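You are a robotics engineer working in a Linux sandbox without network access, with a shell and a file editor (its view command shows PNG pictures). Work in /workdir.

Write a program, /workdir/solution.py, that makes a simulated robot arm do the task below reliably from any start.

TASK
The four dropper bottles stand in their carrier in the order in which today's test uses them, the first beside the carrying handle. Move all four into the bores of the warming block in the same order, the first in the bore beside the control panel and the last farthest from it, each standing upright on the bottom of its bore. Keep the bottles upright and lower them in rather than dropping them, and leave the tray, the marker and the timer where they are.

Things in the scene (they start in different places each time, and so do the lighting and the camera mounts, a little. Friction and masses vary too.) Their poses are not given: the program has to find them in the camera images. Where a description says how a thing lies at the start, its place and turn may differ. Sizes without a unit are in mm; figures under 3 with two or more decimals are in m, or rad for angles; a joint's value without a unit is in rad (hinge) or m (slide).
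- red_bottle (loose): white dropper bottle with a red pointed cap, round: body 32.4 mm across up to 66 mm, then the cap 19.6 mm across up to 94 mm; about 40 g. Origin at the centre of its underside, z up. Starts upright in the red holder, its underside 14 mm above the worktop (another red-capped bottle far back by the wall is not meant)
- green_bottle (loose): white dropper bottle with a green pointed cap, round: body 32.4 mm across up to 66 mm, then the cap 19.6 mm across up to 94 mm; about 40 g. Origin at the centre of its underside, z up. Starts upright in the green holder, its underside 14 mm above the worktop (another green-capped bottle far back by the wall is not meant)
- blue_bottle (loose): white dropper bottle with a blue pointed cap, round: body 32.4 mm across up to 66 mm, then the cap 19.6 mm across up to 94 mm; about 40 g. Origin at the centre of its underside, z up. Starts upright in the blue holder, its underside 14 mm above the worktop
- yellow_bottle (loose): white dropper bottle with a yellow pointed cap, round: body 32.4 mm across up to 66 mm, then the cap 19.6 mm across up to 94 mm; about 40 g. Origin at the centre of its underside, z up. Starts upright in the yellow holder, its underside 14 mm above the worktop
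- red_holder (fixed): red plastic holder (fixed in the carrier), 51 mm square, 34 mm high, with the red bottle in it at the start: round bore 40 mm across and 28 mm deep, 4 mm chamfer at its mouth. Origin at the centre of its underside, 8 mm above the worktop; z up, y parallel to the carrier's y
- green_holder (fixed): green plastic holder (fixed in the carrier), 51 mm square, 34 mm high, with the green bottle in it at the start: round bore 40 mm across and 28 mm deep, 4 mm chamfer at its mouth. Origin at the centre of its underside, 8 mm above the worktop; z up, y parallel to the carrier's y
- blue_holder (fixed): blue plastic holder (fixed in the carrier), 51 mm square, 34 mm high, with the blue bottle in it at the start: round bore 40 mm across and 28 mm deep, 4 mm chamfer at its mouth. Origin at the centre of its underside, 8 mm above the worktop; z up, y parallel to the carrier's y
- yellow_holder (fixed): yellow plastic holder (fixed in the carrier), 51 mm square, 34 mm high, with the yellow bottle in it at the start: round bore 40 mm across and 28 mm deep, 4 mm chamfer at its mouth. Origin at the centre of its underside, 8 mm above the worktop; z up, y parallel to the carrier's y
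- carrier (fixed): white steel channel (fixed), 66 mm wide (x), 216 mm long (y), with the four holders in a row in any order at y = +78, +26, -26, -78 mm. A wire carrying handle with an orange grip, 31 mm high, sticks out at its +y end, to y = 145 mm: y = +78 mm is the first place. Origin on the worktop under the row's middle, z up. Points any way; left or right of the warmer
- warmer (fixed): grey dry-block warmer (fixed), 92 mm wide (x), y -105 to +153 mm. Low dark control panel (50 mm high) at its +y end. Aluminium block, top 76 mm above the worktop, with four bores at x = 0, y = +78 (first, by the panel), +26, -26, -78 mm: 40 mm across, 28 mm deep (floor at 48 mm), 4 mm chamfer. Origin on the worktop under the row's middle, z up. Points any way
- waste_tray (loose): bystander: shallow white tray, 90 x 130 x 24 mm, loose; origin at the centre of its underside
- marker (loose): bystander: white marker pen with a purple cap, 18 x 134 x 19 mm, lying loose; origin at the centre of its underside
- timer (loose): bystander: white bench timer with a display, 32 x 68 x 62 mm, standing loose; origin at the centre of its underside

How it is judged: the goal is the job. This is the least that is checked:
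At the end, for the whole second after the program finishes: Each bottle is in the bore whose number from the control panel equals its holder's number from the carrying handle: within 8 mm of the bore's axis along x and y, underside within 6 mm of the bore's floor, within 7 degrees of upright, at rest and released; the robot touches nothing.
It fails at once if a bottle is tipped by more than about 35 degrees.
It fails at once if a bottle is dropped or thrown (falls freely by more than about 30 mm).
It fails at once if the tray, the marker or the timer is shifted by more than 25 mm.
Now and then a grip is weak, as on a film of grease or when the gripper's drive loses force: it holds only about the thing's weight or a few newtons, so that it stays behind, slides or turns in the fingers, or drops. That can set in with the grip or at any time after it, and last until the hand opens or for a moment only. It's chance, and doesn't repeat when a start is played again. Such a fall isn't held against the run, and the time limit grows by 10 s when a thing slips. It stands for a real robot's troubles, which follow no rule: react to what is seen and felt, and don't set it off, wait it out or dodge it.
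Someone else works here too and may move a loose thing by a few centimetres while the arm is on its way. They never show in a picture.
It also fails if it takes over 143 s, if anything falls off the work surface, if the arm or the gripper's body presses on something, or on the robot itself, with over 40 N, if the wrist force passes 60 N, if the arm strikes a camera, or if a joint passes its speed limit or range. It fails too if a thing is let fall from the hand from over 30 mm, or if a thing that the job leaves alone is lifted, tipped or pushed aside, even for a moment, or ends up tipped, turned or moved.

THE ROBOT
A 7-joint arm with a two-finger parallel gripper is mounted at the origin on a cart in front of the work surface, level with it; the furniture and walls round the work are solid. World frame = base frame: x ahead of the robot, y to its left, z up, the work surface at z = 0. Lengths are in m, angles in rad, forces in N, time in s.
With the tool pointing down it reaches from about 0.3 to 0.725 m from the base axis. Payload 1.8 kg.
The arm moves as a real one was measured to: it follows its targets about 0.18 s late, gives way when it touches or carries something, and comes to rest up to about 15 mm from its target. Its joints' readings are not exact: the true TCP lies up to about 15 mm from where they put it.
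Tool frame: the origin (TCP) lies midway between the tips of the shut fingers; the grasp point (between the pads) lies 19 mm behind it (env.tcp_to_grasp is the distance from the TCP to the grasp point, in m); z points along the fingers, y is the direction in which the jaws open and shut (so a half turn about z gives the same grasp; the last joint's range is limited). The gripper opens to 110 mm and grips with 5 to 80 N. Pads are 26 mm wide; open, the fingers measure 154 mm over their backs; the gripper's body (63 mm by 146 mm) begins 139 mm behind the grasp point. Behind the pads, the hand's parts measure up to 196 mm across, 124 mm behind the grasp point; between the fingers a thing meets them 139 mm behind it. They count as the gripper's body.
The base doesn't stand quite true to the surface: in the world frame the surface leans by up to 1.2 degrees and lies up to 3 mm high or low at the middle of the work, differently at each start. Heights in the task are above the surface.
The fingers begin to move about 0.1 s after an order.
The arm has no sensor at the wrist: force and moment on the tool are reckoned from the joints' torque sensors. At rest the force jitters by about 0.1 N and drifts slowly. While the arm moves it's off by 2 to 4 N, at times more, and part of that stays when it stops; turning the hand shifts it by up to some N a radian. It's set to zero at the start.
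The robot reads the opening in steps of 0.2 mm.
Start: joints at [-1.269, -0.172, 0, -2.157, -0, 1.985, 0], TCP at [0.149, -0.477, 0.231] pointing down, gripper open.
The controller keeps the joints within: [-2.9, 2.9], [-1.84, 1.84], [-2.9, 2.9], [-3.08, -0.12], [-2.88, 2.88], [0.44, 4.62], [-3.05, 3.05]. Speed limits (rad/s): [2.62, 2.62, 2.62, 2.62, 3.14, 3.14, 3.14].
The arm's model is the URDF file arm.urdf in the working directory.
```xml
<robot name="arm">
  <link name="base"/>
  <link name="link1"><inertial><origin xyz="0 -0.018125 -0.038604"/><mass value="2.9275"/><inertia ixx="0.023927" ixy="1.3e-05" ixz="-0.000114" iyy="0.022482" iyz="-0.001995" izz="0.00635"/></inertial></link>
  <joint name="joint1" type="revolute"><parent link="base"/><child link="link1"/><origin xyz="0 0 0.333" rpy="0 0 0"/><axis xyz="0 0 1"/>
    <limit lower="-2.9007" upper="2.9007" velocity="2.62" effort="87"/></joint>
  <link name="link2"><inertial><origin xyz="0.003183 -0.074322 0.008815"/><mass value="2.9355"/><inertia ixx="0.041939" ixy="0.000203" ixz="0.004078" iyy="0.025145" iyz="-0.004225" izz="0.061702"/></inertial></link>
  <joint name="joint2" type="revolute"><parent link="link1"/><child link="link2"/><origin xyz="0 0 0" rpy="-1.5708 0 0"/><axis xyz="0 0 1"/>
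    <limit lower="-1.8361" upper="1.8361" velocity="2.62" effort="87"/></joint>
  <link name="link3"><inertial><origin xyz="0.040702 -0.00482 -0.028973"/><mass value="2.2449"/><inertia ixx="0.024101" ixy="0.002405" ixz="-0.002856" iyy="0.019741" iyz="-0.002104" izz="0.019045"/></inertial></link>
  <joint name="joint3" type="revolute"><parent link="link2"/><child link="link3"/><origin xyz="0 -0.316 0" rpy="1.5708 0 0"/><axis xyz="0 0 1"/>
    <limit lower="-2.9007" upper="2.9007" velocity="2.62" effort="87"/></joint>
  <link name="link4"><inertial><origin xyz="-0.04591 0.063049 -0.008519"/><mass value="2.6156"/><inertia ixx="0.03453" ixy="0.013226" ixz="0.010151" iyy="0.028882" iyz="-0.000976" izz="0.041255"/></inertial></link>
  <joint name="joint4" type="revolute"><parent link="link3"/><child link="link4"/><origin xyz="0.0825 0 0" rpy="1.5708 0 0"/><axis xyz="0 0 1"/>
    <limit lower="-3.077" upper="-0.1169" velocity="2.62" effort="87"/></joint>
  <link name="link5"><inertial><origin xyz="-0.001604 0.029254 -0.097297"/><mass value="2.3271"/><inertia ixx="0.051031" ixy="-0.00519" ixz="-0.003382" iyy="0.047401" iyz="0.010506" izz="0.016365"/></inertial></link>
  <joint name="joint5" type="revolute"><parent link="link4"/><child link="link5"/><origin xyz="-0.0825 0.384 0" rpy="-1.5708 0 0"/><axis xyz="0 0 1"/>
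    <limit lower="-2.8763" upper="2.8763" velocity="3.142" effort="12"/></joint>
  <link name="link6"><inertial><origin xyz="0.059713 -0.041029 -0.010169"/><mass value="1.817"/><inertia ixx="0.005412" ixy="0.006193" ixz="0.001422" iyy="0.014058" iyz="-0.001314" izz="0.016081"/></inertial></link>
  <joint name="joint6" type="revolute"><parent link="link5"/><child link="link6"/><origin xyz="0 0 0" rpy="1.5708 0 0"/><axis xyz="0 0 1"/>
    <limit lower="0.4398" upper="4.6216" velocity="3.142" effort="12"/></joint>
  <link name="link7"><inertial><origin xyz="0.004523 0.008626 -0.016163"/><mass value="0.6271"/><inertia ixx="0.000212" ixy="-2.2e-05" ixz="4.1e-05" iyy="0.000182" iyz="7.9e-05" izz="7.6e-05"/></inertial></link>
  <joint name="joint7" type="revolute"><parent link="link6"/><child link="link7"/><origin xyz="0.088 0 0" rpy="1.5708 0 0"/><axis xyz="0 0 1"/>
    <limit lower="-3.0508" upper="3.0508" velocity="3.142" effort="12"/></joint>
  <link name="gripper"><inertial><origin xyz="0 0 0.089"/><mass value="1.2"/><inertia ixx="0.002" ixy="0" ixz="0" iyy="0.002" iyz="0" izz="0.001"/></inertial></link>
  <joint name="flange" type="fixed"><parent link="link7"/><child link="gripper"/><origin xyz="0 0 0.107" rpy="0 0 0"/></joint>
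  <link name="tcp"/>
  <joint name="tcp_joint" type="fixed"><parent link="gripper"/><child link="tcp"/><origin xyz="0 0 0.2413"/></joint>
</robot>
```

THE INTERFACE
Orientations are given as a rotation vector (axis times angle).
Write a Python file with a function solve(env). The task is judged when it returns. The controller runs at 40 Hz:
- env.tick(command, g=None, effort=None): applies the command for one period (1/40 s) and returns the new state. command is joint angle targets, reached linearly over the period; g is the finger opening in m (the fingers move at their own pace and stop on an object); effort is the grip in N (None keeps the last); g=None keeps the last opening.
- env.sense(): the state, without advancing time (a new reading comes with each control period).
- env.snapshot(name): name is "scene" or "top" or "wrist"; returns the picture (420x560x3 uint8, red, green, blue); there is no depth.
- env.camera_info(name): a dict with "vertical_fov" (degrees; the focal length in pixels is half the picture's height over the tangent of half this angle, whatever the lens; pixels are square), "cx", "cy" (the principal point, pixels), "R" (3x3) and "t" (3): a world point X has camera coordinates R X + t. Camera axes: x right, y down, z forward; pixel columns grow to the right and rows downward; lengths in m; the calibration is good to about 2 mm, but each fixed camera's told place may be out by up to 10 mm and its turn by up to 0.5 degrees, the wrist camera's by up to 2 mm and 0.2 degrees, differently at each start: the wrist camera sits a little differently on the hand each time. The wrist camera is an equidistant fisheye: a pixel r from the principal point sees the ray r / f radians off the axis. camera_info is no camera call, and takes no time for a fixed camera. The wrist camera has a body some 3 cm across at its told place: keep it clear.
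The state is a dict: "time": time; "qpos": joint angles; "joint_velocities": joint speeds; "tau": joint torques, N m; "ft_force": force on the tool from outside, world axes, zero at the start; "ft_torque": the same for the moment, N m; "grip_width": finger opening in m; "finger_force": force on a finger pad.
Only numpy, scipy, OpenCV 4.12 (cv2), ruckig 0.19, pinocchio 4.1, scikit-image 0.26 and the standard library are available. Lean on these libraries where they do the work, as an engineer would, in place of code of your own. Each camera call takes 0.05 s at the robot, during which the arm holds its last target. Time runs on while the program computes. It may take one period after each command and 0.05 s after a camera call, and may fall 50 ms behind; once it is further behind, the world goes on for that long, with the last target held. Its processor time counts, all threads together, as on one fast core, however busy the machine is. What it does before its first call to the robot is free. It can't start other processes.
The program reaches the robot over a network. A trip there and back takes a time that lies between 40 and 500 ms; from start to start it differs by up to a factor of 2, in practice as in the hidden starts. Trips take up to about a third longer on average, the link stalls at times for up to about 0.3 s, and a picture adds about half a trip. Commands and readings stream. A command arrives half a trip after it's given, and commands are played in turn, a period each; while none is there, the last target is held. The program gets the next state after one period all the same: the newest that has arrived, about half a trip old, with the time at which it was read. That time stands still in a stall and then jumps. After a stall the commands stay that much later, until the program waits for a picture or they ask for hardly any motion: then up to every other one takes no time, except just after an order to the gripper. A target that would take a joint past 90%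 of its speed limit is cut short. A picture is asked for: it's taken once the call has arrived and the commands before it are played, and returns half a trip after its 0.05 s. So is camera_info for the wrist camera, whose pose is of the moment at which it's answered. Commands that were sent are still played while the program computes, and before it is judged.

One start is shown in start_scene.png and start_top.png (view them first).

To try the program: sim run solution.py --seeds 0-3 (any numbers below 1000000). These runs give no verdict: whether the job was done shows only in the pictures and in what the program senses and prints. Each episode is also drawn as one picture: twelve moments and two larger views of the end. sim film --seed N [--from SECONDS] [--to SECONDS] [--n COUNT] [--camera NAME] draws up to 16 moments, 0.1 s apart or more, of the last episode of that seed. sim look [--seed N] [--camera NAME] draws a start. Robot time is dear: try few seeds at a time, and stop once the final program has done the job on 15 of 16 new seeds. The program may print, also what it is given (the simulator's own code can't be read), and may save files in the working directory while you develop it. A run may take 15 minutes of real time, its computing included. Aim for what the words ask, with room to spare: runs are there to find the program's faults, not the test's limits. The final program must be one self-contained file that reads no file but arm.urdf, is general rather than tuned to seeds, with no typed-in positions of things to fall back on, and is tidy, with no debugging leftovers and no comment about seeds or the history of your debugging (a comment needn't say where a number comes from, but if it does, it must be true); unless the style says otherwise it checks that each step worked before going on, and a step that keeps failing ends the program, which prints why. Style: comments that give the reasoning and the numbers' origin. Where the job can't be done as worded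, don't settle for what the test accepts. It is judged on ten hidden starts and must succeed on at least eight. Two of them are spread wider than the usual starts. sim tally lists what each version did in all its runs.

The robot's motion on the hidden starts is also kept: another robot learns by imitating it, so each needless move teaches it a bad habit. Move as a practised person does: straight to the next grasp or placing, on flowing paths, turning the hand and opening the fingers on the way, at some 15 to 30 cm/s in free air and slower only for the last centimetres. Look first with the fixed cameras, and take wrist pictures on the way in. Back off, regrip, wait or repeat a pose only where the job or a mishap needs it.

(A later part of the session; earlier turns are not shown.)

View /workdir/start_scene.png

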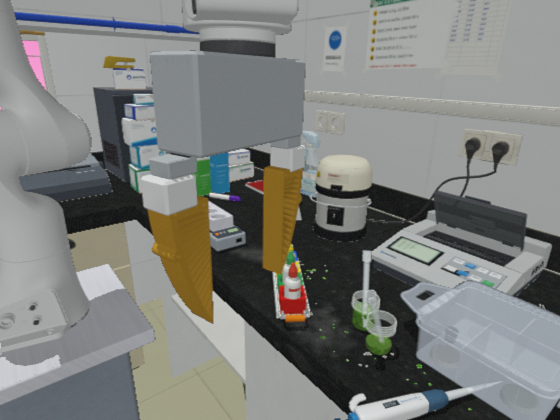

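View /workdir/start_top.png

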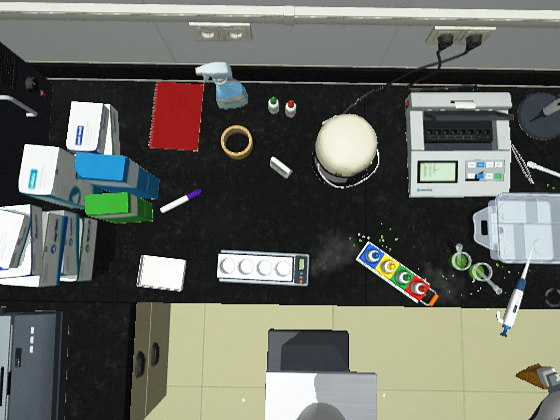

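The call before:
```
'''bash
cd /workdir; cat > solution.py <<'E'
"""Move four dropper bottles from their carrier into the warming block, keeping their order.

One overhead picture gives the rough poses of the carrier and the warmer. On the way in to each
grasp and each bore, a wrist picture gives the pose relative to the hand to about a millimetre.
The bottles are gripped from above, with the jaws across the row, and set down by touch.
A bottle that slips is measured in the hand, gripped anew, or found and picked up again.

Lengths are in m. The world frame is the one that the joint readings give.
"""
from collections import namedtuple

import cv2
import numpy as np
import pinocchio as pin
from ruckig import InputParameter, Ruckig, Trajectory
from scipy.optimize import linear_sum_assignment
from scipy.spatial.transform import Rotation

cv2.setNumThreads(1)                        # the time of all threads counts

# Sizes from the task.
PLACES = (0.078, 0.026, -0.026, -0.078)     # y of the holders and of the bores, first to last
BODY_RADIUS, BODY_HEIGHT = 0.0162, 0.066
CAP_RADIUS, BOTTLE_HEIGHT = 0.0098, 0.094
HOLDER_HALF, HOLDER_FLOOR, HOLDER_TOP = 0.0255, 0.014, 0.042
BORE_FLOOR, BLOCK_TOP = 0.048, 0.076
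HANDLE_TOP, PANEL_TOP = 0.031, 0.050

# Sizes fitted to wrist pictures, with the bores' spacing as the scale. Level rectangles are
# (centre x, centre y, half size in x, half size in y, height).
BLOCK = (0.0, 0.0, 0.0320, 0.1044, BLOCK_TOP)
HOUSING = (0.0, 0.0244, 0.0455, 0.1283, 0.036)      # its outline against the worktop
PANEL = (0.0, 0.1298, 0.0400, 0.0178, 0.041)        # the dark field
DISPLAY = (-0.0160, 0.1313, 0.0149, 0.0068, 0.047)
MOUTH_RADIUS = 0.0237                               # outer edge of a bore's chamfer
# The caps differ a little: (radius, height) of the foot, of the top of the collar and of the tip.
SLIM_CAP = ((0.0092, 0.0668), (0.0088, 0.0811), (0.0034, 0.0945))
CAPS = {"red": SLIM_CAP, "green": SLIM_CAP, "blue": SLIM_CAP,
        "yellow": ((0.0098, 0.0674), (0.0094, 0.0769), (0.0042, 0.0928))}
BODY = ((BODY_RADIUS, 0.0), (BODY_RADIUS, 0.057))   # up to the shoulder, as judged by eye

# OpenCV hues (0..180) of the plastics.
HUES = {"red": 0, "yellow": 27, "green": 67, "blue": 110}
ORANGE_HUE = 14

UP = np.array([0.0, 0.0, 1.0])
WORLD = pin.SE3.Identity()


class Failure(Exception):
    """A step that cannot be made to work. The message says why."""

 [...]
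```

    """Fit the bottle between the fingers, where it may have slid or turned about the jaws' axis.

    The cap's width tells the slide, but only to some 3 mm, and its length tells the turn. If both
    are small, they are taken to be nil, which makes the sideways position more exact.
    """
    def outline_at(pose):
        return silhouette(view, pose, CAPS[colour], colour)

    near = span(0.005, 0.001)
    start = search(view, prior, outline_at(prior), CAP_MIDDLE, 1.2, near, near)
    firm = refine(view, start, outline_at, CAP_MIDDLE, prior, [0.004, 0.004, 0.001] + [1e-4] * 3)
    if firm[1] > 0.85 and abs(prior.actInv(firm[0]).translation[0]) < 0.002:
        return firm
    start = search(view, prior, outline_at(prior), CAP_MIDDLE, 1.2, span(0.012, 0.001),
                   span(0.003, 0.0015), np.arange(-0.032, 0.009, 0.004), tilt=span(0.3, 0.1))
    loose = refine(view, start, outline_at, CAP_MIDDLE, prior, [0.01, 0.004, 0.03, 1e-4, 0.2, 1e-4])
    change = prior.actInv(loose[0])
    slipped = abs(change.translation[2]) > 0.006 or abs(pin.log3(change.rotation)[1]) > 0.08
    return loose if slipped and loose[1] >= firm[1] - 0.1 else firm


def fit_on_worktop(view, spot, colour):
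    """Fit a bottle that stands or lies on the worktop with its cap near a point of the worktop."""
    def outline_at(pose):
        cap = silhouette(view, pose, CAPS[colour], colour)
        body = silhouette(view, pose, BODY, GREY)
        return join([cap, part_of(body, body.normals[:, 2] < 0.8)])     # but for where the cap is

    def edges_under(pose):
        outline = outline_at(pose)
        return edge_offsets(view, outline, *in_picture(view, pose, outline), 3)[1].mean()

    lying = [turn(a) @ pitch(np.pi / 2) for a in np.radians(np.arange(0, 360, 4))]
    # For each way to be: the cap's height, the rotations, and what is free to vary in the fit.
    ways = ((CAP_MIDDLE[2], [np.eye(3)], [0.01, 0.01, 0.003, 1e-4, 1e-4, 1e-4]),
            (BODY_RADIUS, lying, [0.003, 0.01, 0.01, 0.2, 1e-4, 1e-4]))
    around, fits = span(0.05, 0.001), [(None, 0.0)]
    for height, rotations, sigmas in ways:
        patch = view.patch(pin.SE3(np.eye(3), spot), around, around, height)
        for cap in blobs(hue_mask(patch, HUES[colour]), spot + grid(around, around, height), 120):
            guess = max((pin.SE3(r, cap - r @ CAP_MIDDLE) for r in rotations), key=edges_under)
            fits.append(refine(view, guess, outline_at, CAP_MIDDLE, guess, sigmas))
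    return max(fits, key=lambda fit: fit[1])


# -------------------------------------------------------------------------------------------------
# Motion
# -------------------------------------------------------------------------------------------------
PERIOD = 1 / 40
# Limits of a stroke: speed, acceleration, jerk.
ACROSS = (0.28, 0.9, 5.0)
VERTICAL = (0.22, 1.0, 7.0)
APPROACH = (0.10, 0.6, 5.0)                 # the last centimetres, between other things
TOUCH = (0.025, 0.3, 5.0)
TURNING = (1.3, 4.0, 22.0)                  # rad; under half of the wrist's speed limit
TILTING = (0.6, 1.5, 8.0)                   # rad; slower, as it swings the whole forearm
POINTING_DOWN = np.diag([1.0, -1.0, -1.0])


def wrist_angle(hand):
    """About where the last joint is when the hand has this pose."""
    return (bearing(hand.translation) - heading(hand.rotation) + np.pi) % (2 * np.pi) - np.pi


def turn_between(start, goal):
    """The turn about the vertical from pose to pose, the way round that the last joint allows."""
    swing = bearing(goal.translation) - bearing(start.translation)
    return swing - (wrist_angle(goal) - wrist_angle(start))


class Stroke:
    """A jerk-limited move from rest to rest. Calling it gives the share done at a time."""

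    def __init__(self, *moves):
        """Each move is (distance, limits); they are made in step, at the pace of the slowest."""
        limits = np.min([np.array(lim) / max(abs(size), 1e-4) for size, lim in moves], axis=0)
        request = InputParameter(1)
        request.current_position, request.target_position = [0.0], [1.0]
        request.max_velocity, request.max_acceleration, request.max_jerk = limits[:, None].tolist()
        self.trajectory = Trajectory(1)
        Ruckig(1).calculate(request, self.trajectory)
        self.duration = self.trajectory.duration

    def __call__(self, time):
        return self.trajectory.at_time(min(max(time, 0.0), self.duration))[0][0]

    def time_at(self, share):
        times = np.linspace(0, self.duration, 40)
        return np.interp(share, [self(t) for t in times], times)


class Path:
    """Up, across and down in one flowing move, the hand turning on the way across.

    The strokes overlap as far as they can while the TCP stays on the start's vertical below the
    height `leave` and on the goal's vertical below `arrive`. With `touch`, the path ends by
    creeping down that much farther.
    """

    def __init__(self, start, goal, apex=0.0, leave=0.0, arrive=0.0, down=VERTICAL, touch=0.0):
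        self.start, self.touch = start, touch
        self.shift = (goal.translation - start.translation) * [1, 1, 0]
        self.yaw = turn_between(start, goal)
        self.tilt = pin.log3(turn(-self.yaw) @ goal.rotation @ start.rotation.T)
        z0, z1 = start.translation[2], goal.translation[2]
        apex = max(apex, z0, z1)
        self.rise, self.fall = apex - z0, apex - z1
        distance, tilt = np.linalg.norm(self.shift), np.linalg.norm(self.tilt)
        self.up, self.down = Stroke((self.rise, VERTICAL)), Stroke((self.fall, down))
        self.across = Stroke((distance, ACROSS), (self.yaw, TURNING), (tilt, TILTING))
        self.creep = Stroke((touch, TOUCH))

        # The first and the last 2 mm, of the TCP or of a point 5 cm from it, count as no move.
        sweep = max(distance, 0.05 * (abs(self.yaw) + tilt), 0.004)
        slack = self.across.time_at(0.002 / sweep)
        self.across_from = max(self.up.time_at((leave - z0) / max(self.rise, 1e-6)) - slack, 0.0)
        across_end = self.across_from + self.across.duration
        low = self.down.time_at((apex - arrive) / max(self.fall, 1e-6))
        self.down_from = max(across_end - slack - low, self.up.duration * (self.rise > 1e-3))
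        down_end = self.down_from + self.down.duration
        self.creep_from = max(down_end - 0.25, 0.0)     # takes over while the descent slows down
        self.duration = max(across_end, down_end, self.creep_from + self.creep.duration)

    def __call__(self, time):
        share = self.across(time - self.across_from)
        height = (self.rise * self.up(time) - self.fall * self.down(time - self.down_from)
                  - self.touch * self.creep(time - self.creep_from))
        return pin.SE3(turn(share * self.yaw) @ pin.exp3(share * self.tilt) @ self.start.rotation,
                       self.start.translation + share * self.shift + height * UP)


class Arm:
    """Follows paths of the TCP to a millimetre or two, although it is soft and its joints stick.

    The arm behaves like springs and dampers in the joints and at the flange, with dry friction;
    the figures below reproduce recorded joint sweeps. Each target is set ahead of the path by as
    much as the springs must stretch to move the arm along it. As this needs no feedback, the
    link's delay does it no harm.
    """

    JOINT_STIFFNESS = np.array([40.0, 30, 50, 25, 35, 25, 10])
    JOINT_DAMPING = np.array([6.3, 7.3, 7.5, 6.0, 3.8, 2.75, 1.5])
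    FLANGE_STIFFNESS = np.array([400.0, 400, 400, 15, 15, 15])
    FLANGE_DAMPING = np.array([37.0, 37, 37, 2, 2, 2])
    ROTOR_INERTIA = np.array([0.16, 0.2, 0.13, 0.12, 0.05, 0.05, 0.07])
    FRICTION = np.array([0.82, 1.2, 0.7, 1.28, 1.01, 0.42, 0.54])
    TORQUE_BIAS = np.array([-0.05, 0.11, -0.08, -0.18, 0.05, -0.165, -0.12])
    BUMP = 25.0                             # N; well above the force's error, well below the 40 N

    def __init__(self, env):
        self.model = pin.buildModelFromUrdf("arm.urdf")
        self.data = self.model.createData()
        self.tcp, self.flange = self.model.getFrameId("tcp"), self.model.getFrameId("gripper")
        self.env = env
        self.state = env.sense()
        self.relax()
        # The arm is still at rest, so the camera's told pose gives its place on the hand.
        self.lens = env.camera_info("wrist")
        self.mount = self.hand().actInv(told_pose(self.lens))

    def forward(self, q):
        pin.framesForwardKinematics(self.model, self.data, q)
        return self.data.oMf[self.tcp].copy()

    def hand(self):
        """The TCP's pose by the newest joint readings (`pose` is the planned one)."""
        return self.forward(self.state["qpos"])

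    def jacobian(self, q, frame):
        return pin.computeFrameJacobian(self.model, self.data, q, frame, pin.LOCAL_WORLD_ALIGNED)

    def inverse(self, pose, q):
        """Joints for a pose near that of q. Joint 3 is held at zero, which keeps the elbow up."""
        for _ in range(3):
            now = self.forward(q)
            error = np.r_[pose.translation - now.translation,
                          pin.log3(pose.rotation @ now.rotation.T), -0.07 * q[2]]
            rows = np.vstack([self.jacobian(q, self.tcp), np.eye(7)[2]])
            q = q + np.linalg.solve(rows.T @ rows + 1e-6 * np.eye(7), rows.T @ error)
        room = np.minimum(q - self.model.lowerPositionLimit, self.model.upperPositionLimit - q)
        if room.min() < 0.03 or np.abs(error[:6]).max() > 0.002:
            raise Failure(f"cannot reach {pose.translation.round(3)}")
        return q

    def can_follow(self, *paths):
        """Whether the paths, one after the other, keep the joints in range and at a safe speed."""
        q, interval = self.planned[-1], 0.1
        try:
            for path in paths:
                for time in np.arange(0, path.duration + interval, interval):
                    before, q = q, self.inverse(path(time), q)
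                    if (np.abs(q - before) > 0.7 * interval * self.model.velocityLimit).any():
                        return False
        except Failure:
            return False
        return True

    def relax(self):
        """Take the pose that the arm is in as the planned one, so that it stops pressing."""
        self.planned = [self.state["qpos"].copy()] * 3      # the last three steps
        self.pose = self.hand()
        self.sliding = np.zeros(7)          # the share of each joint's friction being overcome

    def step(self, pose=None, opening=None, effort=None):
        """One control period: on to `pose` (or stay), with an order for the fingers if any."""
        latest = self.planned[-1]
        if pose is not None:
            self.pose, latest = pose, self.inverse(pose, latest)
        before, q, after = self.planned = self.planned[1:] + [latest]
        speed = (after - before) / (2 * PERIOD)
        acceleration = (after - 2 * q + before) / PERIOD ** 2
        # Friction changes sides over the first 2 mrad of a move, so that the target does not jump.
        self.sliding = np.clip(self.sliding + (after - q) / 0.001, -1, 1)
        flange = self.jacobian(q, self.flange).copy()
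        stiffness = np.diag(self.JOINT_STIFFNESS) + flange.T * self.FLANGE_STIFFNESS @ flange
        damping = np.diag(self.JOINT_DAMPING) + flange.T * self.FLANGE_DAMPING @ flange
        torque = pin.rnea(self.model, self.data, q, speed, acceleration).copy()
        torque -= pin.computeGeneralizedGravity(self.model, self.data, q)
        torque += (self.ROTOR_INERTIA * acceleration + damping @ speed
                   + self.FRICTION * self.sliding + self.TORQUE_BIAS)
        self.state = self.env.tick(q + np.linalg.solve(stiffness, torque), opening, effort)

    def follow(self, path, alarm=None, opening=None):
        """Follow a path. If alarm() comes true, brake along it and return False."""
        time, pace, alarmed, force = 0.0, 1.0, False, self.state["ft_force"]
        while time < path.duration and pace > 0:
            time += pace * PERIOD
            self.step(path(time), opening)
            opening = None
            if np.linalg.norm(self.state["ft_force"] - force) > self.BUMP:
                self.relax()
                self.step()
                raise Failure(f"bumped into something at {self.pose.translation.round(3)}")
            alarmed = alarmed or (alarm is not None and alarm())
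            pace -= alarmed * PERIOD / 0.25
        return not alarmed

    def wait_for(self, condition, seconds):
        """Stay until the condition holds, at most so long. Returns whether it does."""
        for _ in range(round(seconds / PERIOD)):
            if condition():
                return True
            self.step()
        return condition()

    def catch_up(self):
        """Wait until the readings show the end of the last move, however late the link is."""
        for _ in range(4):                  # the arm's own dead time
            self.step()
        self.env.camera_info("wrist")       # answered only when all commands have been played
        self.state = self.env.sense()

    def look(self):
        """A wrist picture at the end of a move, with the hand's pose at that moment."""
        self.step()
        image = self.env.snapshot("wrist")
        self.state = self.env.sense()
        return WristView(image, self.lens, self.hand(), self.mount, self.state["grip_width"])

    def look_overhead(self):
        info = self.env.camera_info("top")
        return View(self.env.snapshot("top"), info, told_pose(info))


# -------------------------------------------------------------------------------------------------
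# The job
# -------------------------------------------------------------------------------------------------
GRIP_HEIGHT = 0.035     # TCP above a bottle's foot: 7 mm above a bore's rim, 31 mm of body in grip
OPENING = 0.058         # 13 mm to spare on either side of the body
GRIP_FORCE = 25.0       # N; ample for 40 g
SLIDE = 0.031           # how far a bottle can slide down before the fingers' opening tells of it
LOOKS, TRIES = 3, 7
# The open hand as balls (x, y, z, radius) in the tool frame: fingers, body, camera and wrist.
HAND_BALLS = np.array(
    [(0, side * y, z, radius) for side in (-1, 1) for y, z, radius in (
        (0.033, -0.008, 0.010), (0.038, -0.035, 0.014), (0.041, -0.065, 0.018),
        (0.043, -0.100, 0.024), (0.045, -0.140, 0.030), (0.040, -0.190, 0.044))]
    + [(0.075, 0.007, -0.221, 0.025), (0, 0, -0.270, 0.055), (0, 0, -0.350, 0.070)])


class Slip(Exception):
    """The bottle's body has left the fingers."""


class Job:
    def __init__(self, env):
        self.arm = Arm(env)
        self.first_view = self.arm.look_overhead()
        self.carrier, self.colours = find_carrier(self.first_view)
        self.warmer = find_warmer(self.first_view)
        self.carrier_rough = self.warmer_rough = True
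        self.overhead_error = np.zeros(3)   # what the wrist camera adds to the overhead one's places
        self.in_carrier, self.in_warmer = {0, 1, 2, 3}, set()
        self.held = None                    # pose of the bottle in the tool frame
        self.held_width = self.held_doubt = 0.0     # the opening, and the doubt about its height
        self.choose_sides()

    def choose_sides(self):
        """Choose the hand's rotation in each fixture's frame.

        With the jaws across a row, the camera can face either way along it. The best pair turns
        the hand least (once from the start, seven times between the rows) and keeps the last
        joint clear of its limits.
        """
        def cost(pair):
            picks, puts = ([standing(fixture, k, 0) * pin.SE3(side, np.zeros(3)) for k in (0, 3)]
                           for fixture, side in zip((self.carrier, self.warmer), pair))
            strain = max(abs(wrist_angle(hand)) for hand in picks + puts) - 2.7
            return (abs(turn_between(self.arm.pose, picks[0]))
                    + 7 * abs(turn_between(picks[0], puts[0])) + 1000 * (strain > 0))

        sides = [turn(angle) @ POINTING_DOWN for angle in (np.pi / 2, -np.pi / 2)]
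        self.at_carrier, self.at_warmer = min(((a, b) for a in sides for b in sides), key=cost)

    def holder(self, k):
        return standing(self.carrier, k, HOLDER_FLOOR)

    def bore(self, k):
        return standing(self.warmer, k, BORE_FLOOR)

    def on_worktop(self, point):
        """The point of the worktop under a point, by the lean and height of the nearer fixture."""
        fixture = min(self.carrier, self.warmer, key=lambda f: apart(f.translation, point))
        return fixture.act(fixture.actInv(point) * [1, 1, 0])

    def run(self):
        for k in range(4):
            self.transfer(k)
        self.check_result()

    def transfer(self, k):
        """Bring bottle k into its bore, from wherever it is or gets to."""
        spot = self.holder(k).translation   # where it is thought to be; None if that is unknown
        for _ in range(TRIES):
            if spot is None:
                spot = self.search_overhead(k)
            if apart(spot, self.holder(k).translation) < 0.01:
                bottle = self.approach_holder(k)
                rotation = self.carrier.rotation @ self.at_carrier
            else:
                bottle, rotation = self.inspect(k, spot), None
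            if bottle is None:
                spot = None
            elif bottle.rotation[2, 2] < 0.5:
                spot = self.stand_up(bottle)
            elif apart(bottle.translation, self.bore(k).translation) < 0.008:
                break
            else:
                spot = self.pick_and_place(k, bottle, rotation)
                if k in self.in_warmer:
                    break
        else:
            raise Failure(f"the {self.colours[k]} bottle is not in its bore after {TRIES} tries")
        self.in_warmer.add(k)

    def pick_and_place(self, k, bottle, rotation):
        """One try with a standing bottle. Returns where it is then, or None if that is unknown."""
        grip_point = bottle.act(GRIP_HEIGHT * UP)
        if rotation is None:
            rotation = self.freest_rotation(bottle, grip_point)
        if not self.grip(bottle, pin.SE3(rotation, grip_point)):
            return bottle.translation
        self.in_carrier.discard(k)
        for _ in range(LOOKS):
            try:
                self.approach_bore(k)
                if self.set_down(self.bore(k), self.at_warmer):
                    self.release()
                    self.in_warmer.add(k)
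                    return self.bore(k).translation
                print(f"the {self.colours[k]} bottle did not go into its bore; looking again")
                self.warmer_rough = True
            except Slip:
                print(f"the {self.colours[k]} bottle slipped")
                here = self.arm.hand().translation
                below = [p.translation for p in (bottle, self.bore(k))
                         if apart(p.translation, here) < 0.03]
                if not self.caught_by_cap():
                    self.release()
                    return below[0] if below else None
                if apart(bottle.translation, here) < 0.03:
                    # The cap is a poor hold to carry it by, so it is put back and gripped anew.
                    self.put_back(bottle, bottle.rotation.T @ rotation)
                    return bottle.translation
        raise Failure(f"the {self.colours[k]} bottle does not go into its bore")

    # Getting about ------------------------------------------------------------------------------

    def route(self, goal):
        """A path to a pose that takes the hand, and the bottle in it, over all standing bottles."""
        feet = [self.holder(k).translation for k in self.in_carrier]
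        feet += [self.bore(k).translation for k in self.in_warmer]

        def clear_height(point, radius):
            floors = [foot[2] for foot in feet if apart(foot, point) < radius]
            return max(floors + [self.on_worktop(point)[2]]) + BOTTLE_HEIGHT + hang + 0.005

        hang, spare = 0.0, 0.015
        if self.held is not None:
            hang, spare = self.held.translation[2] + self.held_doubt, SLIDE - 0.005
        start, end = self.arm.pose.translation, goal.translation
        if apart(start, end) < 0.03 and abs(turn_between(self.arm.pose, goal)) < 0.2:
            return Path(self.arm.pose, goal, leave=min(clear_height(start, 0.03), end[2]))
        return Path(self.arm.pose, goal, apex=clear_height(start, np.inf) + spare,
                    leave=clear_height(start, 0.17), arrive=clear_height(end, 0.17))

    def carry(self, path):
        """Follow a path with a bottle; the fingers close further if it slides out of them."""
        def slipped():
            return self.arm.state["grip_width"] < self.held_width - 0.004

        if not self.arm.follow(path, slipped):
            raise Slip

    # Picking ------------------------------------------------------------------------------------

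    def approach_holder(self, k):
        """Go above holder k and return the pose of the bottle in it, or None if there is none."""
        for attempt in range(LOOKS):
            # While the carrier's pose is rough, so is the height of the fingers above the caps.
            height = BOTTLE_HEIGHT + (0.040 + 0.02 * attempt if self.carrier_rough else 0.022)
            above = self.holder(k) * pin.SE3(self.at_carrier, height * UP)
            self.arm.follow(self.route(above), opening=OPENING)
            view = self.arm.look()
            pose, share = fit_fixture(
                view, self.carrier,
                lambda p: carrier_outline(view, p, self.colours, self.in_carrier | {k}),
                HOLDER_TOP, self.carrier_rough)
            if share < GOOD_FIT:
                self.carrier_rough = True
                continue
            shift = pose.translation - self.carrier.translation
            if self.carrier_rough and self.warmer_rough:    # both came from the same picture
                self.overhead_error += shift
                self.warmer.translation += shift
            self.carrier, self.carrier_rough = pose, False
            bottle, share = fit_standing(view, self.holder(k), self.colours[k])
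            if share >= GOOD_FIT:
                return bottle
            if apart(view.hand.translation, self.holder(k).translation) < 0.006 and attempt:
                return None                 # a second look, with no finger in the way
        if self.carrier_rough:
            raise Failure("the wrist camera does not find the carrier")
        return None

    def grip(self, bottle, grasp):
        """Go down to a grasp and close. Returns False, with the hand open, if the hold is bad."""
        arm, force = self.arm, self.arm.state["ft_force"]
        top = max(bottle.translation[2], bottle.act(BOTTLE_HEIGHT * UP)[2] - 0.010)
        path = Path(arm.pose, grasp, arrive=max(top, grasp.translation[2] + 0.04), down=APPROACH)
        if not arm.follow(path, lambda: arm.state["ft_force"][2] > force[2] + 10):
            print("the fingers met something on the way down")
            return False
        arm.step(opening=0.0, effort=GRIP_FORCE)
        # 3 N hold a bottle; the pads' give takes up to 3.5 mm off the opening.
        arm.wait_for(lambda: arm.state["finger_force"] > 3 or arm.state["grip_width"] < 0.026, 1.5)
        arm.step()
        self.held_width, self.held_doubt = arm.state["grip_width"], 0.0
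        if arm.state["finger_force"] < 3 or abs(self.held_width - 2 * BODY_RADIUS) > 0.005:
            print("the grip did not take")
            self.release()
            return False
        self.held_width = min(self.held_width, 2 * BODY_RADIUS - 0.002)
        # The jaws centre the bottle, and its own turn about its axis is of no account.
        self.held = arm.hand().actInv(bottle)
        axis = self.held.rotation[:, 2]
        self.held = pin.SE3(pitch(np.arctan2(axis[0], axis[2])), self.held.translation * [1, 0, 1])
        return True

    def caught_by_cap(self):
        """After a slip: whether the fingers have closed on the cap. If so, note how it hangs."""
        self.arm.catch_up()
        self.held_width = self.arm.state["grip_width"]
        if self.held_width < 0.012:
            return False
        self.held.translation[2], self.held_doubt = CAP_MIDDLE[2] - 0.005, 0.013
        return True

    # Placing ------------------------------------------------------------------------------------

    def hand_for(self, bottle, side):
        """The hand's pose that gives the held bottle this foot and axis, facing as `side` does."""
        rotation = bottle.rotation @ side @ pitch(np.pi) @ self.held.rotation.T
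        return pin.SE3(rotation, bottle.translation - rotation @ self.held.translation)

    def approach_bore(self, k):
        """Carry the bottle above bore k, and measure it and the warmer in the same picture."""
        for attempt in range(LOOKS):
            above = self.hand_for(self.bore(k), self.at_warmer)
            above.translation += (BLOCK_TOP - BORE_FLOOR + SLIDE + 0.003 + self.held_doubt
                                  + 0.03 * attempt) * UP
            self.carry(self.route(above))
            view = self.arm.look()
            if not self.held_doubt:         # held by the cap, it is hidden between the fingers
                bottle, share = fit_held(view, view.hand * self.held, self.colours[k])
                if share >= GOOD_FIT:
                    self.held = view.hand.actInv(bottle)
            pose, share = fit_fixture(
                view, self.warmer,
                lambda p: warmer_outline(view, p, self.in_warmer, [view.hand * self.held]),
                BLOCK_TOP, self.warmer_rough)
            self.warmer_rough = share < GOOD_FIT
            if not self.warmer_rough:
                self.warmer = pose
                return
        raise Failure("the wrist camera does not find the warming block")

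    def set_down(self, seat, side):
        """Lower the held bottle to a pose until it is felt to stand. False if it stops elsewhere.

        The pictures give the floor's height to a few millimetres. The hand creeps from 5 mm above
        it to 7 mm below; the soft arm stays behind when the bottle stands, pressing with some 4 N.
        """
        arm, doubt = self.arm, self.held_doubt
        goal = self.hand_for(seat, side)
        floor = goal.translation[2]
        goal.translation[2] = min(floor + 0.005 + doubt, arm.pose.translation[2])
        rim = floor + BLOCK_TOP - BORE_FLOOR + 0.005 + doubt
        force = arm.state["ft_force"][2]
        path = Path(arm.pose, goal, arrive=rim, down=APPROACH, touch=0.012)
        while arm.pose.translation[2] > floor - 0.015 - doubt:
            free = arm.follow(path, lambda: arm.state["ft_force"][2] > force + 10
                              or arm.state["grip_width"] < self.held_width - 0.004)
            arm.catch_up()
            if arm.state["grip_width"] < self.held_width - 0.004:
                arm.relax()
                raise Slip
            height = arm.hand().translation[2]
            if height > arm.pose.translation[2] + 0.0015 or not free:
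                arm.relax()
                return height < floor + 0.012 + doubt   # the rim would stop it 24 mm too high
            path = Path(arm.pose, arm.pose, touch=0.008)
        return False

    def put_back(self, bottle, side):
        """Set a bottle that hangs by its cap back where it stood, and let go."""
        try:
            if not self.set_down(bottle, side):
                raise Failure("a bottle that slipped does not go back to where it stood")
        except Slip:
            print("it slipped from the cap as well")
        self.release()

    def release(self):
        self.arm.step(opening=OPENING)
        if not self.arm.wait_for(lambda: self.arm.state["grip_width"] > 0.036, 2.0):
            raise Failure("the fingers do not open")
        self.held, self.held_doubt = None, 0.0

    def check_result(self):
        """Rise clear of the last bottle, and check the bottles that can be seen from there."""
        above = self.bore(3) * pin.SE3(self.at_warmer, (BOTTLE_HEIGHT + 0.035) * UP)
        self.arm.follow(self.route(above))
        view = self.arm.look()
        for k, colour in enumerate(self.colours):
            in_sight = view.is_free(view.project(self.bore(k).act(BOTTLE_HEIGHT * UP))[None])[0]
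            if in_sight and fit_standing(view, self.bore(k), colour)[1] < 0.5:
                raise Failure(f"the {colour} bottle is not seen upright in its bore")
        print("all four bottles are in the warmer:", ", ".join(self.colours))

    # Getting a dropped bottle back --------------------------------------------------------------

    def search_overhead(self, k):
        """Draw the arm back out of the overhead camera's view, and find bottle k's cap."""
        back = turn(bearing(self.arm.pose.translation)) @ np.array([0.30, 0.0, 0.23])
        self.arm.follow(self.route(pin.SE3(turn(heading(self.arm.pose.rotation)) @ POINTING_DOWN,
                                           back)), opening=OPENING)
        for cap in new_colour(self.first_view, self.arm.look_overhead(), self.colours[k]):
            if 0.3 < np.hypot(*cap[:2]) < 0.76:
                return cap + self.overhead_error
        return self.holder(k).translation   # the one place where its cap adds no colour

    def inspect(self, k, spot):
        """Look at a spot with the wrist camera. Returns bottle k's pose, or None."""
        spot = self.on_worktop(spot)
        # From 19 cm up the fingers clear everything, and 5 cm aside they do not hide the spot.
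        rotation = turn(bearing(spot)) @ POINTING_DOWN
        if apart(spot, self.bore(k).translation) < 0.01 or np.hypot(*spot[:2]) < 0.38:
            rotation = turn(heading(self.arm.pose.rotation)) @ POINTING_DOWN
        self.arm.follow(self.route(pin.SE3(rotation, spot + rotation @ [-0.05, 0, -0.19])),
                        opening=OPENING)
        view = self.arm.look()
        seats = [self.bore(j) for j in range(4) if j not in self.in_warmer]
        seats += [self.holder(j) for j in range(4) if j not in self.in_carrier]
        fits = [fit_standing(view, seat, self.colours[k])
                for seat in seats if apart(seat.translation, spot) < 0.03]
        fits.append(fit_on_worktop(view, spot, self.colours[k]))
        return next((bottle for bottle, share in fits if share >= GOOD_FIT), None)

    def obstacles(self, bottle):
        """Points on top of everything around a bottle, but for the bottle itself."""
        around = span(0.36, CELL)
        centre = pin.SE3(np.eye(3), self.on_worktop(bottle.translation))
        tops = to_world(centre, grid(around, around, 0.0))
        # Whatever is bright on the dark worktop may be as high as the timer; specks do not count.
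        centre.translation -= self.overhead_error
        bright = self.first_view.patch(centre, around, around, 0.02).min(axis=2) > 140
        bright = cv2.morphologyEx(bright.astype(np.uint8), cv2.MORPH_OPEN, np.ones((3, 3)))
        heights = 0.062 * bright
        for fixture, top, floor, filled in ((self.carrier, HOLDER_TOP, HOLDER_FLOOR, self.in_carrier),
                                            (self.warmer, BLOCK_TOP, BORE_FLOOR, self.in_warmer)):
            x, y, _ = np.moveaxis(to_world(fixture.inverse(), tops), 2, 0)
            half = 0.033 if fixture is self.carrier else 0.046
            heights[(np.abs(x) < half + 0.012) & (y > -0.120) & (y < 0.165)] = 0
            heights[(np.abs(x) < half) & (y > -0.108) & (y < 0.153)] = top
            for j in filled:
                heights[np.hypot(x, y - PLACES[j]) < BODY_RADIUS] = floor + BOTTLE_HEIGHT
        return (tops + heights[..., None] * UP)[heights > 0]

    @staticmethod
    def room(hand, obstacles):
        """The open hand's distance from the obstacles; more than 15 mm counts as no better."""
        gaps = to_world(hand, HAND_BALLS[:, :3])[:, None] - obstacles
        gaps[..., 2] = np.maximum(gaps[..., 2], 0)
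        return (np.linalg.norm(gaps, axis=2) - HAND_BALLS[:, 3:]).min(initial=0.015)

    def freest_rotation(self, bottle, grip_point):
        """The hand's rotation for a bottle that stands astray: with room, and with least turning."""
        obstacles = self.obstacles(bottle)
        for fixture, side in ((self.carrier, self.at_carrier), (self.warmer, self.at_warmer)):
            if (np.abs(fixture.actInv(grip_point)[:2]) < (0.02, 0.10)).all():
                return fixture.rotation @ side
        hands = [pin.SE3(turn(bearing(grip_point) + angle) @ POINTING_DOWN, grip_point)
                 for angle in np.radians(np.arange(-120, 121, 10))]
        hand = max(hands, key=lambda h: self.room(h, obstacles)
                   - 0.001 * abs(turn_between(self.arm.pose, h)))
        if self.room(hand, obstacles) < -0.003:
            raise Failure("there is no room for the fingers around the dropped bottle")
        return hand.rotation

    def stand_up(self, bottle):
        """Stand a lying bottle up on the spot. Returns where it is then, or None if unknown.

        The hand takes it leaning towards its cap, swings through a quarter turn about the jaws'
        axis, and sets it down leaning the other way by the rest of that turn.
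        """
        print("standing a fallen bottle up")
        arm, obstacles = self.arm, self.obstacles(bottle)
        middle = bottle.act(GRIP_HEIGHT * UP)
        foot = self.on_worktop(middle)
        along = bearing(bottle.rotation[:, 2])
        plans = []
        for lean in np.radians((45, 35, 55, 25, 65)):
            for flip in (np.eye(3), turn(np.pi)):
                take = pin.SE3(turn(along) @ pitch(lean) @ POINTING_DOWN @ flip, middle - 0.002 * UP)
                for yaw in along + np.radians(np.arange(-180, 180, 30)):
                    put = pin.SE3(turn(yaw) @ pitch(lean - np.pi / 2) @ POINTING_DOWN @ flip,
                                  foot + GRIP_HEIGHT * UP)
                    room = min(self.room(take, obstacles), self.room(put, obstacles))
                    effort = abs(turn_between(take, put)) + 4 * abs(lean - np.pi / 4)
                    if room > -0.003:
                        plans.append((0.002 * effort - room, take, put))
        for _, take, put in sorted(plans, key=lambda plan: plan[0]):
            # The swing is made high enough for the bottle's foot to pass over the other bottles.
            high = foot[2] + BORE_FLOOR + BOTTLE_HEIGHT + 0.02
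            ready, raised = (pin.SE3(p.rotation, np.r_[middle[:2], high]) for p in (take, put))
            there = self.route(ready)
            swing = Path(take, raised, leave=high - 0.03)
            away = Path(put, pin.SE3(turn(bearing(foot)) @ POINTING_DOWN, foot + 0.19 * UP),
                        leave=high)
            if arm.can_follow(there, Path(ready, take), swing, Path(raised, put), away):
                break
        else:
            raise Failure("the fallen bottle lies where the hand cannot stand it up")
        arm.follow(there, opening=OPENING)
        if not self.grip(bottle, take):
            return bottle.act(CAP_MIDDLE)
        try:
            self.carry(swing)
            upright = (put * self.held).rotation @ pitch(-np.pi)
            stood = self.set_down(pin.SE3(np.eye(3), foot), turn(heading(upright)) @ POINTING_DOWN)
        except Slip:
            stood = None
        if stood is False:
            raise Failure("the fallen bottle cannot be set down")
        self.release()
        return foot if stood else None


def solve(env):
    try:
        Job(env).run()
    except Failure as failure:
        print("Stopped:", failure)
E
cat > rec.py <<'E'


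_solve = solve
FAULT = None
def solve(env):
    import pickle, time
    R = {'log': [], 'pics': [], 'views': [], 'fits': []}; mm = lambda x: (np.array(x) * 1000).round(1).tolist(); S = {'n': 0, 'g': None}
    class E:
        def __getattr__(s, n): return getattr(env, n)
        def tick(s, q, g=None, effort=None):
            if FAULT: g, effort = FAULT(S, g, effort)
            return env.tick(q, g, effort)
        def snapshot(s, n):
            im = env.snapshot(n)
            if n != 'wrist': R['pics'].append((n, im, env.camera_info(n), len(R['log'])))
            return im
    st, lk, sd, gr = Arm.step, Arm.look, Job.set_down, Job.grip
    def step(s, *a, **k):
        S['arm'] = s; st(s, *a, **k); R['log'].append((s.planned[1], s.state))
    def look(s):
        v = lk(s); R['views'].append((v.image, s.lens, v.hand.homogeneous, s.mount.homogeneous, s.state, len(R['log']))); S['line'] = ''; return v
    def set_down(s, seat, side):
        r = sd(s, seat, side); print('   t %.1f seat' % s.arm.state['time'], r, mm((s.arm.hand() * s.held).translation - seat.translation)); return r
    def grip(s, *a):
        S['job'] = s; r = gr(s, *a); S['n'] += 1; S['t'] = 0; return r
    Arm.step, Arm.look, Job.set_down, Job.grip = step, look, set_down, grip
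    g = globals(); old = {n: g[n] for n in ('refine', 'fit_fixture', 'fit_standing', 'fit_held', 'fit_on_worktop')}
    def rf(view, pose, outline_at, *a):
        r = old['refine'](view, pose, outline_at, *a); S.setdefault('o', {})[id(r[0])] = (r[0], outline_at); return r
    g['refine'] = rf
    def wrap(n):
        def f(view, prior, *a):
            r = old[n](view, prior, *a)
            if r[0] is None: print('  ', n, None); return r
            P = prior if n != 'fit_on_worktop' else pin.SE3(np.eye(3), prior)
            R['fits'].append((len(R['views']) - 1, n, P.homogeneous, r[0].homogeneous, r[1], tuple(S['o'][id(r[0])][1](r[0])), a[0] if n != 'fit_fixture' else None))
            d = P.actInv(r[0]); print('   v%d %s %.2f' % (len(R['views']) - 1, n[4:], r[1]), mm(d.translation), (pin.log3(d.rotation) * 57.3).round(0).tolist() if n != 'fit_standing' else '', end=' |' if n != 'fit_standing' else '\n'); return r
        return f
    for n in list(old)[1:]: g[n] = wrap(n)
    try: _solve(E())
    finally:
        Arm.step, Arm.look, Job.set_down, Job.grip = st, lk, sd, gr; g.update(old)
        n = 'd/q%d.pkl' % (time.time_ns() // 1000000 % 10**9); print(n); pickle.dump(R, open(n, 'wb'))
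E
sed -i 's/from vis import/from solution import/; s#d/r{n}#d/q{n}#' show.py
cat > off.py <<'E'
# replay the first batch's pictures through the new fits
from show import *
import glob,time
for n in sorted(glob.glob('d/r*.pkl')):
    R=load(n);_,im,i,_=R['pics'][0];top=View(im,i,told_pose(i));c,col=find_carrier(top);w=find_warmer(top);o=''
    for j in range(min(8,len(R['views']))):
        k=j//2;t=time.process_time();v=mkview(R,j);F=[f for f in R['fits'] if f[0]==j]
        if not F: continue
        if j%2==0:
            c0=c;c,q=fit_fixture(v,c,lambda p:carrier_outline(v,p,col,range(k,4)),HOLDER_TOP,k==0)
            if k==0:w.translation+=c.translation-c0.translation
            P=standing(c,k,.014);b,qq=fit_standing(v,P,col[k]);o+='c %.2f z%.1f cap %.2f %s '%(q,P.translation[2]*1e3,qq,P.actInv(b).translation[:2]*1e3);t1=time.process_time()-t
        else:
            pr=pin.SE3(v.hand.rotation@pitch(np.pi),pin.SE3(F[0][2]).translation);b,qq=fit_held(v,pr,col[k])
            w,q=fit_fixture(v,w,lambda p:warmer_outline(v,p,range(k),[b]),BLOCK_TOP,k==0);d=pr.actInv(b)
            o+='| w %.2f z%.1f held %.2f %s %.0f  t %.2f %.2f\n'%(q,standing(w,k,.048).translation[2]*1e3,qq,d.translation*1e3,pin.log3(d.rotation)[1]*57,t1,time.process_time()-t)
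    print(n);print(o)
E
python off.py
```

```text
d/r219490331.pkl
c 0.70 z20.8 cap 1.00 [ 0.1 -0.3] | w 0.99 z55.9 held 1.00 [-3.  -1.8  0.2] 0  t 0.09 0.27
c 0.94 z20.3 cap 1.00 [ 0.2 -0.2] | w 0.97 z55.9 held 1.00 [-0.1 -1.9  0.2] 0  t 0.05 0.05
c 0.98 z22.5 cap 1.00 [ 0.1 -0.8] | w 0.97 z56.0 held 1.00 [-1.3 -1.8 -0.4] -0  t 0.05 0.06
c 1.00 z21.7 cap 1.00 [ 0.4 -0.2] | w 0.96 z56.7 held 1.00 [-0.5 -1.8  0.1] 0  t 0.05 0.06

d/r219496364.pkl
c 0.92 z16.3 cap 1.00 [ 0.7 -0.5] | w 0.98 z52.4 held 1.00 [-2.  -0.  -0.9] -0  t 0.08 0.23
c 0.92 z15.3 cap 1.00 [0.5 0.1] | w 0.95 z52.1 held 1.00 [ 0.5 -0.1 -0.3] -0  t 0.05 0.06
c 0.98 z14.8 cap 1.00 [ 0.7 -1. ] | w 0.94 z53.8 held 1.00 [ 0.4 -0.1 -0.1] -0  t 0.05 0.06
c 0.98 z16.5 cap 0.92 [0.8 1. ] | w 0.98 z54.0 held 1.00 [0.6 0.1 0.1] -0  t 0.05 0.06

d/r219497805.pkl
c 0.84 z16.5 cap 1.00 [0.8 0.1] | w 0.99 z59.9 held 0.97 [1.3 0.1 1.2] 0  t 0.08 0.18
c 0.95 z18.6 cap 1.00 [ 0.6 -0.1] | w 0.98 z59.1 held 1.00 [0.9 0.1 0.5] 0  t 0.05 0.06
c 0.98 z19.9 cap 1.00 [ 0.8 -0. ] | w 0.87 z60.1 held 1.00 [ 1.   0.1 -0.2] -0  t 0.05 0.06
c 0.97 z20.3 cap 1.00 [ 0.8 -0.8] | w 0.90 z60.9 held 0.95 [0.1 0.  0.2] 0  t 0.05 0.06

d/r219730878.pkl
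c 0.95 z23.3 cap 1.00 [-0.1 -1.1] | w 0.91 z56.1 held 0.97 [-0.3 -0.7  0.2] 0  t 0.08 0.20
c 0.96 z22.5 cap 0.96 [ 0.1 -0.4] | w 0.89 z56.1 held 1.00 [ 0.5 -0.7  0.4] 0  t 0.05 0.06
c 0.81 z24.8 cap 0.96 [ 0.1 -0.1] | w 0.93 z56.4 held 0.97 [-2.9 -0.7 -0.3] -0  t 0.05 0.09
c 0.95 z25.1 cap 0.96 [ 0.1 -0.3] | w 1.00 z56.2 held 1.00 [ 0.2 -0.7 -0.7] -0  t 0.05 0.06

d/r219739132.pkl
c 0.89 z19.3 cap 0.96 [-1.7  0.6] | w 0.93 z51.0 held 1.00 [ 0.2 -0.5 -0.4] -0  t 0.09 0.18
c 0.87 z19.3 cap 1.00 [-1.7  0.9] | w 0.94 z48.7 held 1.00 [-0.5 -0.6 -0.8] -0  t 0.05 0.06
c 0.95 z17.3 cap 0.96 [-1.6  0.2] | w 0.87 z48.1 held 0.92 [1.  0.1 0.4] 0  t 0.05 0.06
c 0.89 z17.1 cap 1.00 [-1.5  0.6] | w 0.95 z47.5 held 0.91 [ 0.8 -0.   0.6] 0  t 0.05 0.06

d/r219743182.pkl
c 0.92 z22.0 cap 1.00 [-0.1  0.4] | w 0.95 z58.7 held 1.00 [-0.8 -0.3 -0.1] -0  t 0.08 0.20
c 0.92 z22.4 cap 1.00 [-0.   0.3] | w 0.99 z58.7 held 1.00 [-2.1 -0.2 -0.6] -0  t 0.05 0.09
c 0.87 z25.0 cap 1.00 [ 0.1 -0.8] | w 0.94 z59.0 held 1.00 [-1.3 -0.2 -0.7] -0  t 0.05 0.06
c 0.90 z26.1 cap 0.96 [-0.1 -0. ] | w 1.00 z59.1 held 1.00 [-1.3 -0.2 -0.3] -0  t 0.05 0.06

d/r219751217.pkl
c 0.87 z15.8 cap 1.00 [ 0.6 -0.1] | w 0.99 z47.7 held 1.00 [-1.2 -0.   7.1] 0  t 0.08 0.23
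c 0.95 z20.8 cap 1.00 [ 0.5 -1.4] | w 0.99 z48.4 held 1.00 [ 0.  -0.1  0.5] 0  t 0.05 0.06
c 0.86 z22.4 cap 0.96 [ 0.7 -0.8] | w 0.93 z49.3 held 1.00 [-3.7 -0.1 -6. ] 1  t 0.05 0.09
c 0.96 z23.9 cap 0.92 [ 0.4 -0.2] 
d/r219855572.pkl
c 0.90 z20.9 cap 1.00 [ 0.6 -0.7] | w 0.98 z48.4 held 0.94 [ 0.9 -1.   0.8] 0  t 0.08 0.18
c 0.94 z22.2 cap 1.00 [ 0.6 -1.3] | w 0.98 z49.4 held 1.00 [ 0.2 -1.   0.1] 0  t 0.05 0.05
c 0.90 z23.1 cap 1.00 [ 0.9 -0.8] | w 0.99 z50.0 held 1.00 [ 0.4 -1.  -0.4] -0  t 0.05 0.05
c 0.95 z23.6 cap 1.00 [ 0.6 -0. ] | w 0.94 z51.6 held 1.00 [ 0.5 -1.   0.1] 0  t 0.05 0.06

d/r219858721.pkl
c 0.93 z18.0 cap 1.00 [-0.  -0.1] | w 1.00 z56.1 held 1.00 [ 0.7 -2.1  0.4] 0  t 0.08 0.19
c 0.98 z18.0 cap 1.00 [0.2 0.2] | w 0.96 z55.9 held 1.00 [ 0.8 -2.   0.1] 0  t 0.05 0.06
c 0.99 z20.6 cap 1.00 [ 0.3 -0. ] | w 0.99 z55.6 held 1.00 [ 0.8 -2.  -0.5] -0  t 0.05 0.05
c 0.90 z21.1 cap 1.00 [ 0.1 -0.1] | w 0.93 z55.7 held 0.94 [ 0.6 -2.  -0.2] -0  t 0.05 0.06

d/r219860041.pkl
c 0.84 z21.1 cap 1.00 [0.  1.2] | w 1.00 z56.4 held 1.00 [0.1 0.  0.4] 0  t 0.09 0.17
c 0.99 z20.7 cap 0.96 [0.1 0.7] | w 0.99 z56.0 held 1.00 [-3.1 -0.1 -0.2] -0  t 0.05 0.09
c 0.98 z18.7 cap 1.00 [0.3 1.1] | w 1.00 z55.0 held 0.97 [-0.2 -0.   0.8] 0  t 0.05 0.06
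c 0.94 z17.7 cap 1.00 [0.3 0.4] | w 0.95 z54.5 held 1.00 [ 0.5 -0.1  0.6] 0  t 0.05 0.06

d/r219864064.pkl
c 0.98 z23.2 cap 0.96 [0.9 0.1] | w 0.92 z53.9 held 1.00 [-0.7 -1.5 -0.7] -0  t 0.10 0.20
c 0.95 z21.9 cap 1.00 [ 0.7 -0.6] | w 0.89 z53.9 held 1.00 [-1.1 -1.6 -0.4] -0  t 0.05 0.06
c 0.98 z21.9 cap 0.96 [ 0.4 -0.7] | w 0.81 z54.6 held 1.00 [-0.5 -1.5 -0.1] -0  t 0.05 0.06
c 0.95 z21.9 cap 1.00 [0.7 0.4] | w 0.89 z54.7 held 0.97 [-0.9 -1.5 -0.2] -0  t 0.05 0.05
```

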